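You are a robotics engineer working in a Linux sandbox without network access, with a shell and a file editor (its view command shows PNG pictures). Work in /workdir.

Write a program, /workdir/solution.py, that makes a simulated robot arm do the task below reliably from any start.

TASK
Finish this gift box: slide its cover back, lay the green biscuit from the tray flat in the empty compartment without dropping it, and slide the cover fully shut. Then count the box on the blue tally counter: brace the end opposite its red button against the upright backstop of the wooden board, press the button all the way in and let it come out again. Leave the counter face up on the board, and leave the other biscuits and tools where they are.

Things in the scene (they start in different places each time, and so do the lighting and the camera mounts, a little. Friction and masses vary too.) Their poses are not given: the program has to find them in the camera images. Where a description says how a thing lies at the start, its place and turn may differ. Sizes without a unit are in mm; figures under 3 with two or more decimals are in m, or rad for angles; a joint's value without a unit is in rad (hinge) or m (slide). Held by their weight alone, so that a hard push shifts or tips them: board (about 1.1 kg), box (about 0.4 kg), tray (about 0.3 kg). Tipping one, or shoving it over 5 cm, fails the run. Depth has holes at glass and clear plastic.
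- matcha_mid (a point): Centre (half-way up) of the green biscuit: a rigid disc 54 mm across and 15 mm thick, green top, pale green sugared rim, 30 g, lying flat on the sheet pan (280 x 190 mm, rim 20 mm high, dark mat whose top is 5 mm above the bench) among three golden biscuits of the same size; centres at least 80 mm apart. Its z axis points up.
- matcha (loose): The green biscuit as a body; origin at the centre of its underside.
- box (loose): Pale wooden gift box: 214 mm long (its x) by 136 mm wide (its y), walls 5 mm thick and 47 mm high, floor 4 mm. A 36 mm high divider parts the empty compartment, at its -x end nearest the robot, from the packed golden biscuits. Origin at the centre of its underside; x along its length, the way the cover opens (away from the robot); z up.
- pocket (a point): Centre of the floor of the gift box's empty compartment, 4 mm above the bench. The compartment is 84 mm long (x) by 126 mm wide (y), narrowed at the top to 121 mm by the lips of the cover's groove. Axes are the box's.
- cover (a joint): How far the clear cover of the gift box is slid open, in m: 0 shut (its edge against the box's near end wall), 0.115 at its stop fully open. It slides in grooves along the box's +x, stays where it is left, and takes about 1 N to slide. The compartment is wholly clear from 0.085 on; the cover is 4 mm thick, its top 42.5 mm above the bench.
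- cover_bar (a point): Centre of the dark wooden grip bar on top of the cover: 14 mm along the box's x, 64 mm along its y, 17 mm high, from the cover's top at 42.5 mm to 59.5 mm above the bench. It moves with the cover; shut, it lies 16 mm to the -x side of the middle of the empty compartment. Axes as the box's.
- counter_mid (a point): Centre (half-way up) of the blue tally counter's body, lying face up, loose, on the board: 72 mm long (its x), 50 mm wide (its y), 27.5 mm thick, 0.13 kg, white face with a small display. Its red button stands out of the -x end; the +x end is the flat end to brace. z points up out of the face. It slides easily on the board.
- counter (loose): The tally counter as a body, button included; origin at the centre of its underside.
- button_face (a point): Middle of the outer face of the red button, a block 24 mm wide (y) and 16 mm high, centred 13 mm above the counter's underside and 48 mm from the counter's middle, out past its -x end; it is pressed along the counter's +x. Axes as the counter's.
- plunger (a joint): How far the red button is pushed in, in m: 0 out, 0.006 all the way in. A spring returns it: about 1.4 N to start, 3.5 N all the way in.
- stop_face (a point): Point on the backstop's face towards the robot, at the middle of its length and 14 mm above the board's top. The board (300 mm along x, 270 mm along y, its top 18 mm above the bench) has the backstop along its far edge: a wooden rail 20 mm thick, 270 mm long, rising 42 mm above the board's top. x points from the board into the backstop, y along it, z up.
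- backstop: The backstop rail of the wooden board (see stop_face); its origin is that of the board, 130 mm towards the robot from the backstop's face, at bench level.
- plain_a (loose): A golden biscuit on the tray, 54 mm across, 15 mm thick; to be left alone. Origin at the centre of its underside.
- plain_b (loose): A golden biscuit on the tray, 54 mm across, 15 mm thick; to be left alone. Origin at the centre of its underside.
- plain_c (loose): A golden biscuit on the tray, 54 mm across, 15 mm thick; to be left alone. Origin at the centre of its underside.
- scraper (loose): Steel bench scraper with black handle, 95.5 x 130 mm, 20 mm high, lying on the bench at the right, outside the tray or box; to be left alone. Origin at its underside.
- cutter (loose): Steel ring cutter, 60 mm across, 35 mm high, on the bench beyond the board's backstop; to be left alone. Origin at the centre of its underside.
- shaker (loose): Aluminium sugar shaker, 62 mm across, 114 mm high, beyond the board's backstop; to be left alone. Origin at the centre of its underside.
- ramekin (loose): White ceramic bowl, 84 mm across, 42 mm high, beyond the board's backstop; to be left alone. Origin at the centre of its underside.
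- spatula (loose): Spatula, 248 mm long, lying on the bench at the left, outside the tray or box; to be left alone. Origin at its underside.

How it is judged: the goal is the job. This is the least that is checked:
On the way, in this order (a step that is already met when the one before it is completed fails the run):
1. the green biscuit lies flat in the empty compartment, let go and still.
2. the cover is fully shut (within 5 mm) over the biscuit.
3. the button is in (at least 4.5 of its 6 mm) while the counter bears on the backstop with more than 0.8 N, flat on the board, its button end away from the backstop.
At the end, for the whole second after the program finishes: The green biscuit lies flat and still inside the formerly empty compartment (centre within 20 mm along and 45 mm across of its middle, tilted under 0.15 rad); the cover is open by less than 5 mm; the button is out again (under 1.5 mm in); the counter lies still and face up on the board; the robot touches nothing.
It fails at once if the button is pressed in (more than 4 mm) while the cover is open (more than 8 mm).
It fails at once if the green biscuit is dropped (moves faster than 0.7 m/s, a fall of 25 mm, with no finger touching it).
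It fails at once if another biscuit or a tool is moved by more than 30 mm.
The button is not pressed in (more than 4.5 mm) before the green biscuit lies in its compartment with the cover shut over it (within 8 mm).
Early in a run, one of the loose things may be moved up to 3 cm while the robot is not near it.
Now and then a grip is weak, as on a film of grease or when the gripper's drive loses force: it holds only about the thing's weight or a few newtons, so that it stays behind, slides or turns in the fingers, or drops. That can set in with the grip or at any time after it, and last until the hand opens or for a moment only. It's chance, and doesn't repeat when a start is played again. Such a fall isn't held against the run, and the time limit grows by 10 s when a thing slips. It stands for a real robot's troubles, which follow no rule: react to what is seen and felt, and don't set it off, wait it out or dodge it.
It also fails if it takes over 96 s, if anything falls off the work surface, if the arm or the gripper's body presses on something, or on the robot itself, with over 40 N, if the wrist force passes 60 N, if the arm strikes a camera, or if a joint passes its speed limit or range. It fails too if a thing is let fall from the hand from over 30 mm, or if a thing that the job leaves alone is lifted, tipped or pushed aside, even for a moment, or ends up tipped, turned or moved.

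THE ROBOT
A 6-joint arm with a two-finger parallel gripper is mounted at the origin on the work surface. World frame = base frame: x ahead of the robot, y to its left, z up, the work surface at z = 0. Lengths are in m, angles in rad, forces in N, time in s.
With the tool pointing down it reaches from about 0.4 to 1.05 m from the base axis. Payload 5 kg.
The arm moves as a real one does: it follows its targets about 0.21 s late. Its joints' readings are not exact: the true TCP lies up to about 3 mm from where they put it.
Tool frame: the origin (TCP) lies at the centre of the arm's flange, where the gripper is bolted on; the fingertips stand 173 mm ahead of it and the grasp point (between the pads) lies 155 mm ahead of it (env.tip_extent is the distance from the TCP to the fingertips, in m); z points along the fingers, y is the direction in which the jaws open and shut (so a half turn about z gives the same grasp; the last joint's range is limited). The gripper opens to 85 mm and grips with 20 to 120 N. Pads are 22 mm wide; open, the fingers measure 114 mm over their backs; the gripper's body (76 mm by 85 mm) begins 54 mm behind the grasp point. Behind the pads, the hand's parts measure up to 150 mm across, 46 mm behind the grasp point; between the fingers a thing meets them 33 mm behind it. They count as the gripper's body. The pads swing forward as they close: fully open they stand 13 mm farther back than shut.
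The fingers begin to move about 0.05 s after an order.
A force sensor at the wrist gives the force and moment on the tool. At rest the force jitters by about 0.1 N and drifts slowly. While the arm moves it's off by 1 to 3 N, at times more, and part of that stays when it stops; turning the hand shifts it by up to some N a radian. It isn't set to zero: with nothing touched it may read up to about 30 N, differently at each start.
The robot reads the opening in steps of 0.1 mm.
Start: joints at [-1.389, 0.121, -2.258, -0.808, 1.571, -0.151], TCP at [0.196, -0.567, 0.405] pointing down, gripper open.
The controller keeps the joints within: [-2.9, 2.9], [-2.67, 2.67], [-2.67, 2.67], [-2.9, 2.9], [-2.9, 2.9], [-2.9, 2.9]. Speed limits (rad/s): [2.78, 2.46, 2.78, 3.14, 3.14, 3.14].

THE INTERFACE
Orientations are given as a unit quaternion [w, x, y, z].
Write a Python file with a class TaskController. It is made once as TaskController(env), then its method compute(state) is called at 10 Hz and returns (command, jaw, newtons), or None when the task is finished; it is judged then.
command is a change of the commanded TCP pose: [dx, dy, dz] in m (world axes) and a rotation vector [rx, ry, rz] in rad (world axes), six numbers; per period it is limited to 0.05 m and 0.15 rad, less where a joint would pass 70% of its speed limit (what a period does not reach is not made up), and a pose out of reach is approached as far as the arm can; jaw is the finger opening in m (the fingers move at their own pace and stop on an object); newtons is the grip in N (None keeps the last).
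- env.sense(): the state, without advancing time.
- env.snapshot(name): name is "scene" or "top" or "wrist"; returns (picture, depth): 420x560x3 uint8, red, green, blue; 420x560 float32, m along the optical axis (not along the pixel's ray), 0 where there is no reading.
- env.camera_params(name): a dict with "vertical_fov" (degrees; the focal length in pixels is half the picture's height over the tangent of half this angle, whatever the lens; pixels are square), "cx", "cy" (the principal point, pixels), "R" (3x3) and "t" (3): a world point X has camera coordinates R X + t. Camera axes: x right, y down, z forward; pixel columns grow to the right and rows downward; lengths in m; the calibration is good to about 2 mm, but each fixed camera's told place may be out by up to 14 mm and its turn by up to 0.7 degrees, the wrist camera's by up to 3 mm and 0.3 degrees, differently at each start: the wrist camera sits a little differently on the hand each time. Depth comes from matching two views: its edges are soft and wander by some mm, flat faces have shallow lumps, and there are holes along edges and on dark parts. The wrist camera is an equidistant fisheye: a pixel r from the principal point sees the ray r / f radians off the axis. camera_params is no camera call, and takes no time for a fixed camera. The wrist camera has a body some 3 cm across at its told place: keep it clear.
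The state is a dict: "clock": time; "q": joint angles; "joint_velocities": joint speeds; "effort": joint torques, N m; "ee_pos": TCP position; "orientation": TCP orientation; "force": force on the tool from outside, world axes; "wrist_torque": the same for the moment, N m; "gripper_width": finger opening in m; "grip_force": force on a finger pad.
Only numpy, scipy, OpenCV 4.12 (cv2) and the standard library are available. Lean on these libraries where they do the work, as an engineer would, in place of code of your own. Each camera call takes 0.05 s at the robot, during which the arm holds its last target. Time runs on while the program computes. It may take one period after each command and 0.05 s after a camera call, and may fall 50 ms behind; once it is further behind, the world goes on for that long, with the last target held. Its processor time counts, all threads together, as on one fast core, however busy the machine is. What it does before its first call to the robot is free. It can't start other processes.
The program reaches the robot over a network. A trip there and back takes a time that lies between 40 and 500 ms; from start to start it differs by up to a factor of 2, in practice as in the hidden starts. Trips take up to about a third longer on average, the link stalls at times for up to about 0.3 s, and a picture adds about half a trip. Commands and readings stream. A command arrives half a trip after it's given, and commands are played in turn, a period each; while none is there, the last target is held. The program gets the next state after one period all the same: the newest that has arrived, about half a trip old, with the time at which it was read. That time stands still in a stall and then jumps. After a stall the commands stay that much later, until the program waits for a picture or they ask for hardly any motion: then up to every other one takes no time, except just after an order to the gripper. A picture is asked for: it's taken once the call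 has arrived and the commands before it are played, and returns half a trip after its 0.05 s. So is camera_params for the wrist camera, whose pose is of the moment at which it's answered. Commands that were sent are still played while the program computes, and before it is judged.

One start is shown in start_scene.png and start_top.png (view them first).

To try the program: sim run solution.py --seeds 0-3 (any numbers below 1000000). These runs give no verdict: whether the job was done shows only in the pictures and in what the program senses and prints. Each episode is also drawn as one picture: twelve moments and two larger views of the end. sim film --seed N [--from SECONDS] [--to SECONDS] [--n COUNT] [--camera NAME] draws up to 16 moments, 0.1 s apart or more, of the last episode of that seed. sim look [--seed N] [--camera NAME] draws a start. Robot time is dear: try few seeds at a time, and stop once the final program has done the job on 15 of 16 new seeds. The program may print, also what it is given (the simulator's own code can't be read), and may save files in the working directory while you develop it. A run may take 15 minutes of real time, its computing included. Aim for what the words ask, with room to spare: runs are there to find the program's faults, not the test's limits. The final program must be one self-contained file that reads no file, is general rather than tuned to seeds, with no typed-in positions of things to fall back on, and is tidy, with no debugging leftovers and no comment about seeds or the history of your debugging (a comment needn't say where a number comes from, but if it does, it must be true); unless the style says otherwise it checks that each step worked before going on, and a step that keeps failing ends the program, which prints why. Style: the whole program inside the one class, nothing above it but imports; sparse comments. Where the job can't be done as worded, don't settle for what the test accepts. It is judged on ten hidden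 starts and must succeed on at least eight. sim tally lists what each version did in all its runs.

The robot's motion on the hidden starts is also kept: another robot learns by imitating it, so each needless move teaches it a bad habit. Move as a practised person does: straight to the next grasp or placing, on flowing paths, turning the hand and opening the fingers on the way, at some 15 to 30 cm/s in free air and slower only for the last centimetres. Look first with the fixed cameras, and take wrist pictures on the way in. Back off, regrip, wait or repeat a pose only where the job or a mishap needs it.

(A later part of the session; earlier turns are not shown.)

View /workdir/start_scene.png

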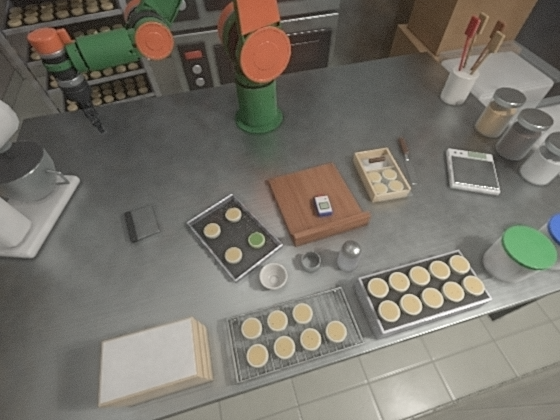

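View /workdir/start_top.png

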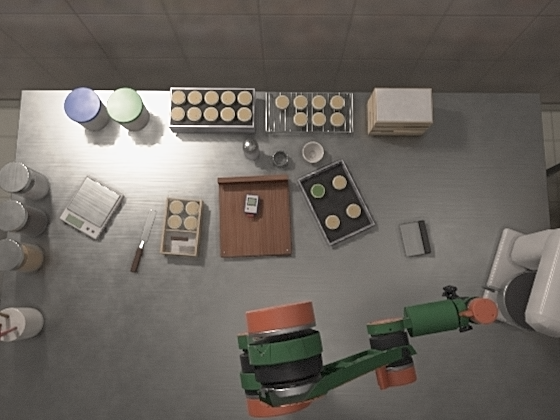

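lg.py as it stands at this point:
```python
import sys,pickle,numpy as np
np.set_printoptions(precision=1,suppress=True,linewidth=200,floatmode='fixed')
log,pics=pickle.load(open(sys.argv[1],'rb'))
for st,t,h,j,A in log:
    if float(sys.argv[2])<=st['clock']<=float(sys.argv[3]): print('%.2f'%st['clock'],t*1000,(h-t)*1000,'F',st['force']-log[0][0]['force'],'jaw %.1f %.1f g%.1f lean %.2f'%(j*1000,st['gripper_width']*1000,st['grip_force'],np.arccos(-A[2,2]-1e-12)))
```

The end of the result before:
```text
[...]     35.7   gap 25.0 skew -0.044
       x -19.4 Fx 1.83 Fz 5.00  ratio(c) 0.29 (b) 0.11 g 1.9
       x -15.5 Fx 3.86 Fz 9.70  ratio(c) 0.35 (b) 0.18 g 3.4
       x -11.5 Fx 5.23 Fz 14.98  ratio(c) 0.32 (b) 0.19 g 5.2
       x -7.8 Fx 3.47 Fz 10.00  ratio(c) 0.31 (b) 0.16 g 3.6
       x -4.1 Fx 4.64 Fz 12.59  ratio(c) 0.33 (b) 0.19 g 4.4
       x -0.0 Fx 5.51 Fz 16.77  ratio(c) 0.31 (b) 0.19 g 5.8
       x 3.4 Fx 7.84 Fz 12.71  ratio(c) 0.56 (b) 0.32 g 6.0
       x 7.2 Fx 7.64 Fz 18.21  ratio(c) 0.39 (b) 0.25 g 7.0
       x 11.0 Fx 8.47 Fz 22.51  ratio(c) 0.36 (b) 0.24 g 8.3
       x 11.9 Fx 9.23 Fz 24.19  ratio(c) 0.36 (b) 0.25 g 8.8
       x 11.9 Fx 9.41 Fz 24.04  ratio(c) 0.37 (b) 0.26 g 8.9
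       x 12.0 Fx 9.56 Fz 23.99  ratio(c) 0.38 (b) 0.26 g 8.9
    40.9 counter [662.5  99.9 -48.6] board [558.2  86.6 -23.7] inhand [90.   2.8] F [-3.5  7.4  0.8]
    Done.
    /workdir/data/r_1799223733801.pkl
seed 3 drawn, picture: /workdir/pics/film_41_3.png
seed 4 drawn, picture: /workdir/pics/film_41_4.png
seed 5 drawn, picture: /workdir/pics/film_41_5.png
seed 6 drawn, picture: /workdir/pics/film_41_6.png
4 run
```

```bash
cd /workdir; python3 lg.py data/r_1799223743149.pkl 13.2 15.2; cat > pk.py <<'E'
import sys,pickle,numpy as np
for f in sys.argv[1:]:
    log,pics=pickle.load(open(f,'rb'));f0=log[0][0]['force']
    print(f,[(round(s['clock'],1),(s['force']-f0).round().astype(int).tolist(),round(s['gripper_width']*1000)) for s,*_ in log if np.linalg.norm(s['force']-f0)>11])
E
python3 pk.py data/r_17992237*; python3 lg.py data/r_1799223727642.pkl 25.5 28.3;python3 lg.py data/r_1799223727642.pkl 10.8 12
```

View /workdir/pics/film_41_4.png

```text
13.22 [ 479.1 -359.7   27.6  746.1    0.0] [ -10.3   -2.3   40.3 -168.4   -0.3] F [-1.0 -0.4 -0.2] jaw 70.0 69.9 g0.0 lean 0.00
13.32 [ 479.1 -359.7   18.6  746.1    0.0] [ -5.2  -1.6  41.4 -88.4  -0.1] F [-0.6 -0.3  0.5] jaw 70.0 69.9 g0.0 lean 0.00
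13.43 [ 479.1 -359.7   13.6  746.1    0.0] [ -1.4  -1.8  37.0 -38.3   0.1] F [-0.6 -0.6  0.9] jaw 70.0 69.9 g0.0 lean 0.00
13.53 [ 479.1 -359.7    8.8  746.1    0.0] [ -0.2  -1.4  28.8 -15.2   0.0] F [-0.2 -0.7 -1.1] jaw 70.0 69.9 g0.0 lean 0.00
13.62 [ 479.1 -359.7    6.1  746.1    0.0] [-1.0 -0.2 18.1 -5.9 -0.2] F [-0.4 -0.8 -1.0] jaw 70.0 69.9 g0.0 lean 0.00
13.72 [ 479.1 -359.7    6.1  746.1    0.0] [-1.5  0.5  9.3 -2.6 -0.2] F [-0.8 -0.3 -1.2] jaw 70.0 69.9 g0.0 lean 0.00
13.82 [ 479.1 -359.7    6.1  746.1    0.0] [-0.8 -0.1  5.6 -1.2 -0.1] F [-0.3 -0.6 -0.1] jaw 0.0 69.9 g0.0 lean 0.00
13.93 [ 479.1 -359.7    6.1  746.1    0.0] [ 0.2 -0.8  3.8 -0.5 -0.0] F [-0.4 -0.1 -0.3] jaw 0.0 69.9 g0.0 lean 0.00
14.03 [ 479.1 -359.7    9.0  746.1    0.0] [ 0.4 -0.9 -0.5 -0.2 -0.0] F [-0.7 -0.0 -0.2] jaw 0.0 58.2 g0.0 lean 0.00
14.12 [ 479.1 -359.7   17.8  746.1    0.0] [ 0.7 -1.1 -9.3 -0.0  0.0] F [-1.5  0.8  5.4] jaw 0.0 52.9 g19.9 lean 0.00
14.22 [ 479.1 -359.7   31.9  746.1    0.0] [  0.8  -1.1 -23.3   0.0   0.0] F [-1.0  0.3  3.0] jaw 0.0 52.9 g20.4 lean 0.00
14.32 [ 479.1 -359.7   46.7  746.1    0.0] [  0.6  -1.0 -37.6   0.0  -0.0] F [-0.5 -0.1 -1.2] jaw 0.0 53.1 g18.1 lean 0.00
14.43 [ 479.1 -359.7   61.6  746.1    0.0] [  0.1  -0.4 -48.2   0.0  -0.1] F [-0.2 -0.4 -1.0] jaw 0.0 53.9 g0.7 lean 0.00
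14.53 [ 479.3 -356.2   74.0  743.2    0.0] [ -0.5  -3.5 -50.0   3.0  -0.2] F [-0.6  0.4 -1.0] jaw 0.0 48.7 g0.0 lean 0.00
14.62 [ 479.3 -356.2   76.0  743.2    0.0] [  0.1  -4.1 -36.7   3.0  -0.1] F [-0.3 -0.5 -0.6] jaw 0.0 33.2 g0.0 lean 0.00
14.72 [ 479.3 -356.2   78.0  743.2    0.0] [  0.9  -4.7 -22.5   3.3   0.1] F [-0.9 -0.4  0.2] jaw 0.0 17.3 g0.0 lean 0.00
14.82 [ 479.3 -356.2   78.0  743.2    0.0] [ 1.8 -3.9 -8.0  2.7  0.2] F [-0.6 -0.3  0.3] jaw 70.0 1.4 g0.0 lean 0.00
14.93 [ 478.4 -356.3   78.4  730.9    0.0] [ 1.9 -1.3  0.6 13.2  0.1] F [-0.6 -0.4  0.5] jaw 70.0 0.0 g0.0 lean 0.00
15.16 [ 476.0 -356.7   79.8  694.5    0.0] [ 3.2  0.2 -2.8 49.3 -0.1] F [-0.2 -0.2  0.1] jaw 70.0 32.0 g0.0 lean 0.00
data/r_1799223727642.pkl [(26.3, [-6, 1, 26], 50), (26.4, [-5, 1, 19], 50), (31.9, [-5, 0, 13], 0), (32.0, [-5, 0, 15], 0), (32.1, [-5, 0, 12], 0), (32.2, [-5, 0, 11], 0), (32.3, [-5, 0, 12], 0), (32.4, [-5, 0, 12], 0), (32.5, [-5, 0, 12], 0), (32.6, [-5, 0, 12], 0), (32.7, [-5, 0, 12], 0), (32.9, [-5, 0, 12], 0), (33.0, [-5, 0, 12], 0)]
data/r_1799223733801.pkl [(36.9, [-5, -1, 10], 0), (37.0, [-5, 0, 13], 0), (37.1, [-6, 0, 15], 0), (37.2, [-5, 0, 11], 0), (37.3, [-4, 0, 10], 0), (37.5, [-6, 0, 13], 0), (37.6, [-6, 0, 15], 0), (37.7, [-6, 0, 17], 0), (37.9, [-9, 0, 13], 0), (38.0, [-8, 0, 17], 0), (38.1, [-9, 0, 18], 0), (38.2, [-9, 0, 20], 0), (38.3, [-9, 0, 23], 0), (38.4, [-10, 0, 24], 0), (38.5, [-10, 0, 24], 0), (38.6, [-10, 0, 24], 0), (38.7, [-10, 0, 24], 0), (38.8, [-10, 0, 24], 0), (38.9, [-11, 0, 24], 0), (39.2, [-11, 0, 24], 0), (39.3, [-11, 0, 24], 0), (39.4, [-5, 0, 11], 0)]
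data/r_1799223736192.pkl [(37.1, [-5, 0, 10], 0), (37.2, [-6, 0, 14], 0), (37.3, [-7, 0, 16], 0), (37.4, [-7, 0, 18], 0), (37.5, [-7, 0, 19], 0), (37.6, [-5, 0, 14], 0), (37.7, [-5, 0, 13], 0), (37.8, [-4, 0, 13], 0), (37.9, [-5, 0, 13], 0), (38.0, [-5, 0, 13], 0), (38.3, [-5, 0, 13], 0), (38.4, [-5, 0, 13], 0)]
data/r_1799223743149.pkl [(38.4, [-6, 0, 10], 0), (38.5, [-5, 0, 12], 0), (38.6, [-5, 0, 10], 0), (38.7, [-5, 0, 10], 0), (38.8, [-5, 0, 13], 0), (38.9, [-5, -1, 10], 0), (39.0, [-5, 0, 11], 0), (39.1, [-5, 0, 11], 0), (39.2, [-5, 0, 11], 0), (39.3, [-5, 0, 10], 0), (39.4, [-5, 0, 11], 0), (39.6, [-5, 0, 11], 0), (39.7, [-5, 0, 10], 0)]
25.58 [ 524.2   56.8   33.6 -341.8    0.0] [-5.7  1.6 49.8 -3.7  3.4] F [ 1.2 -0.3  0.3] jaw 64.0 64.0 g0.0 lean 0.00
25.68 [ 524.2   56.8   28.9 -341.8    0.0] [-1.9  0.7 35.3 -1.7 -1.1] F [ 1.1 -0.1 -0.3] jaw 64.0 64.0 g0.0 lean 0.00
25.78 [ 524.2   56.8   24.3 -341.8    0.0] [-2.1  0.4 22.7 -0.8 -7.1] F [ 0.3 -0.3 -0.5] jaw 64.0 64.0 g0.0 lean 0.00
25.88 [ 524.2   56.8   21.9 -341.8    0.0] [ -2.9   0.4  13.4  -0.3 -10.2] F [ 0.5 -0.4 -0.5] jaw 64.0 64.0 g0.0 lean 0.00
25.98 [ 524.2   56.8   21.9 -341.8    0.0] [-2.5  0.4  7.2  0.1 -8.6] F [ 0.4  0.0 -0.1] jaw 0.0 64.0 g0.0 lean 0.00
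26.08 [ 524.2   56.8   21.9 -341.8    0.0] [-0.8  0.1  4.9  0.2 -3.1] F [ 0.6 -0.1  0.1] jaw 0.0 64.0 g0.0 lean 0.00
26.18 [ 524.2   56.8   24.5 -341.8    0.0] [ 0.4 -0.2  0.8  0.1  0.7] F [ 0.8 -0.2  0.1] jaw 0.0 52.1 g0.0 lean 0.00
26.28 [ 525.0   56.8   30.3 -329.3    0.0] [  0.8  -0.3  -5.2 -12.5   4.6] F [-6.1  0.7 26.3] jaw 0.0 49.7 g20.0 lean 0.00
26.38 [ 527.5   56.6   30.9 -285.3    0.0] [ -1.5  -0.1  -5.8 -56.5   5.3] F [-5.5  0.6 19.4] jaw 0.0 49.7 g19.4 lean 0.00
26.48 [ 531.5   56.2   30.9 -217.6    0.0] [  -5.8    0.3   -5.6 -122.7    2.8] F [-0.0 -0.1 -2.2] jaw 0.0 49.5 g21.1 lean 0.00
26.58 [ 535.5   55.9   30.9 -149.1    0.0] [  -9.5    0.5   -3.1 -179.7    0.8] F [ 0.6 -0.2 -1.9] jaw 0.0 49.5 g21.1 lean 0.00
26.68 [ 538.1   55.7   30.9 -104.1    0.0] [ -10.5    0.6    0.8 -193.0    3.1] F [ 0.7  0.1 -1.2] jaw 0.0 49.5 g21.1 lean 0.00
26.78 [539.3  55.6  29.0 -84.7   0.0] [  -9.4    0.5    4.1 -161.4    3.2] F [ 0.7 -0.5 -1.9] jaw 0.0 49.5 g21.1 lean 0.00
26.88 [539.3  55.6  26.4 -84.6   0.0] [  -5.7    0.2    7.0 -103.3    3.2] F [ 0.2  0.2 -1.2] jaw 0.0 49.5 g21.1 lean 0.00
26.98 [539.3  55.6  26.4 -84.6   0.0] [ -2.0  -0.2   7.2 -54.4   4.4] F [ 0.6  0.2 -1.2] jaw 0.0 49.5 g21.1 lean 0.00
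27.08 [539.3  55.6  26.4 -84.6   0.0] [  0.2  -0.3   6.7 -23.4   5.4] F [ 0.9  0.0 -1.0] jaw 0.0 49.5 g21.1 lean 0.00
27.18 [539.3  55.6  26.4 -84.6   0.0] [ 0.3 -0.4  4.0 -9.5  2.9] F [ 0.7  0.3 -1.5] jaw 63.5 49.5 g21.1 lean 0.00
27.28 [539.3  55.6  26.4 -84.6   0.0] [-0.6 -0.3  0.9 -3.7 -1.0] F [ 0.4 -0.0 -1.7] jaw 63.5 49.5 g21.1 lean 0.00
27.38 [537.7  55.7  26.6 -84.6  -8.9] [ 0.6 -0.5 -0.6 -1.5  6.5] F [0.7 0.1 0.2] jaw 63.5 61.4 g0.0 lean 0.01
27.48 [533.2  56.1  27.4 -84.6 -35.3] [ 5.5 -0.9 -1.1 -0.6 33.7] F [ 0.8 -0.2  0.2] jaw 63.5 63.6 g0.0 lean 0.04
27.58 [525.7  56.7  28.7 -84.6 -78.8] [13.2 -1.5 -2.1 -0.2 77.5] F [ 0.8 -0.1  0.6] jaw 63.5 63.6 g0.0 lean 0.08
27.68 [ 517.3   57.4   30.2  -84.6 -127.3] [ 20.0  -2.1  -4.4  -0.1 117.1] F [ 0.7 -0.5  0.4] jaw 63.5 63.6 g0.0 lean 0.13
27.78 [ 509.0   58.1   31.6  -84.6 -175.8] [ 24.7  -2.6  -6.5   0.0 143.9] F [ 0.7 -0.2  0.2] jaw 63.5 63.6 g0.0 lean 0.18
27.88 [ 500.6   58.8   33.0  -84.6 -224.2] [ 27.5  -3.0  -7.2  -0.0 159.1] F [0.9 0.0 0.3] jaw 63.5 63.6 g0.0 lean 0.22
27.98 [ 492.2   59.5   34.5  -84.6 -272.7] [ 28.7  -3.3  -6.5  -0.0 166.8] F [ 0.6 -0.0 -0.0] jaw 63.5 63.6 g0.0 lean 0.27
28.08 [ 483.9   60.3   35.9  -84.6 -321.2] [ 29.7  -3.3  -5.1  -0.0 172.1] F [ 0.4  0.2 -0.0] jaw 63.5 63.6 g0.0 lean 0.32
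28.18 [ 476.4   60.9   37.2  -84.6 -364.7] [ 29.9  -3.3  -4.0   0.0 170.4] F [ 0.5  0.2 -0.1] jaw 63.5 63.6 g0.0 lean 0.36
28.28 [ 471.8   61.3   38.0  -84.6 -391.1] [ 26.3  -3.0  -3.2   0.1 149.3] F [ 0.9 -0.5  0.2] jaw 63.5 63.6 g0.0 lean 0.39
10.82 [  443.8   453.5    64.1 -1023.3     0.0] [-16.7  -1.2  17.5 471.8  -0.4] F [ 0.3 -0.2 -0.5] jaw 70.0 69.9 g0.0 lean 0.00
10.92 [  447.5   453.8    60.2 -1132.1     0.0] [-16.0  -1.2  16.4 450.1  -0.4] F [ 0.3 -0.0 -0.4] jaw 70.0 69.9 g0.0 lean 0.00
11.02 [  450.2   454.0    55.7 -1212.5     0.0] [-14.3  -1.1  16.1 399.1  -0.2] F [0.4 0.2 0.7] jaw 70.0 69.9 g0.0 lean 0.00
11.12 [  451.6   454.1    44.1 -1251.4     0.0] [-11.3  -0.9  23.0 309.7  -0.0] F [-0.3 -0.1  0.5] jaw 70.0 69.9 g0.0 lean 0.00
11.22 [  451.7   454.1    28.9 -1255.3     0.0] [ -7.4  -0.7  33.7 198.8   0.2] F [-0.2  0.2  0.2] jaw 70.0 69.9 g0.0 lean 0.00
11.32 [  451.7   454.1    18.9 -1255.3     0.0] [ -3.9  -0.2  39.4 107.4   0.0] F [-0.1  0.1 -0.2] jaw 70.0 69.9 g0.0 lean 0.00
11.42 [  451.7   454.1    13.6 -1255.3     0.0] [-1.0  0.6 38.2 48.4 -1.0] F [0.1 0.1 0.5] jaw 70.0 69.9 g0.0 lean 0.00
11.52 [  451.7   454.1     8.6 -1255.3     0.0] [ 0.1  0.8 31.5 19.9 -1.2] F [ 0.5  0.4 -0.2] jaw 70.0 69.9 g0.0 lean 0.00
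11.62 [  451.7   454.1     5.7 -1255.3     0.0] [-0.8 -0.1 20.4  8.0  0.5] F [-0.2  0.3 -0.5] jaw 70.0 69.9 g0.0 lean 0.00
11.72 [  451.7   454.1     5.7 -1255.3     0.0] [-1.7 -1.0 10.1  3.4  1.7] F [ 0.4  0.4 -0.6] jaw 70.0 69.9 g0.0 lean 0.00
11.82 [  451.7   454.1     5.7 -1255.3     0.0] [-1.2 -0.9  5.3  1.4  1.2] F [ 0.3 -0.1 -0.2] jaw 0.0 69.9 g0.0 lean 0.00
11.92 [  451.7   454.1     5.7 -1255.3     0.0] [-0.1 -0.3  3.4  0.6  0.1] F [0.1 0.0 0.3] jaw 0.0 69.9 g0.0 lean 0.00
```

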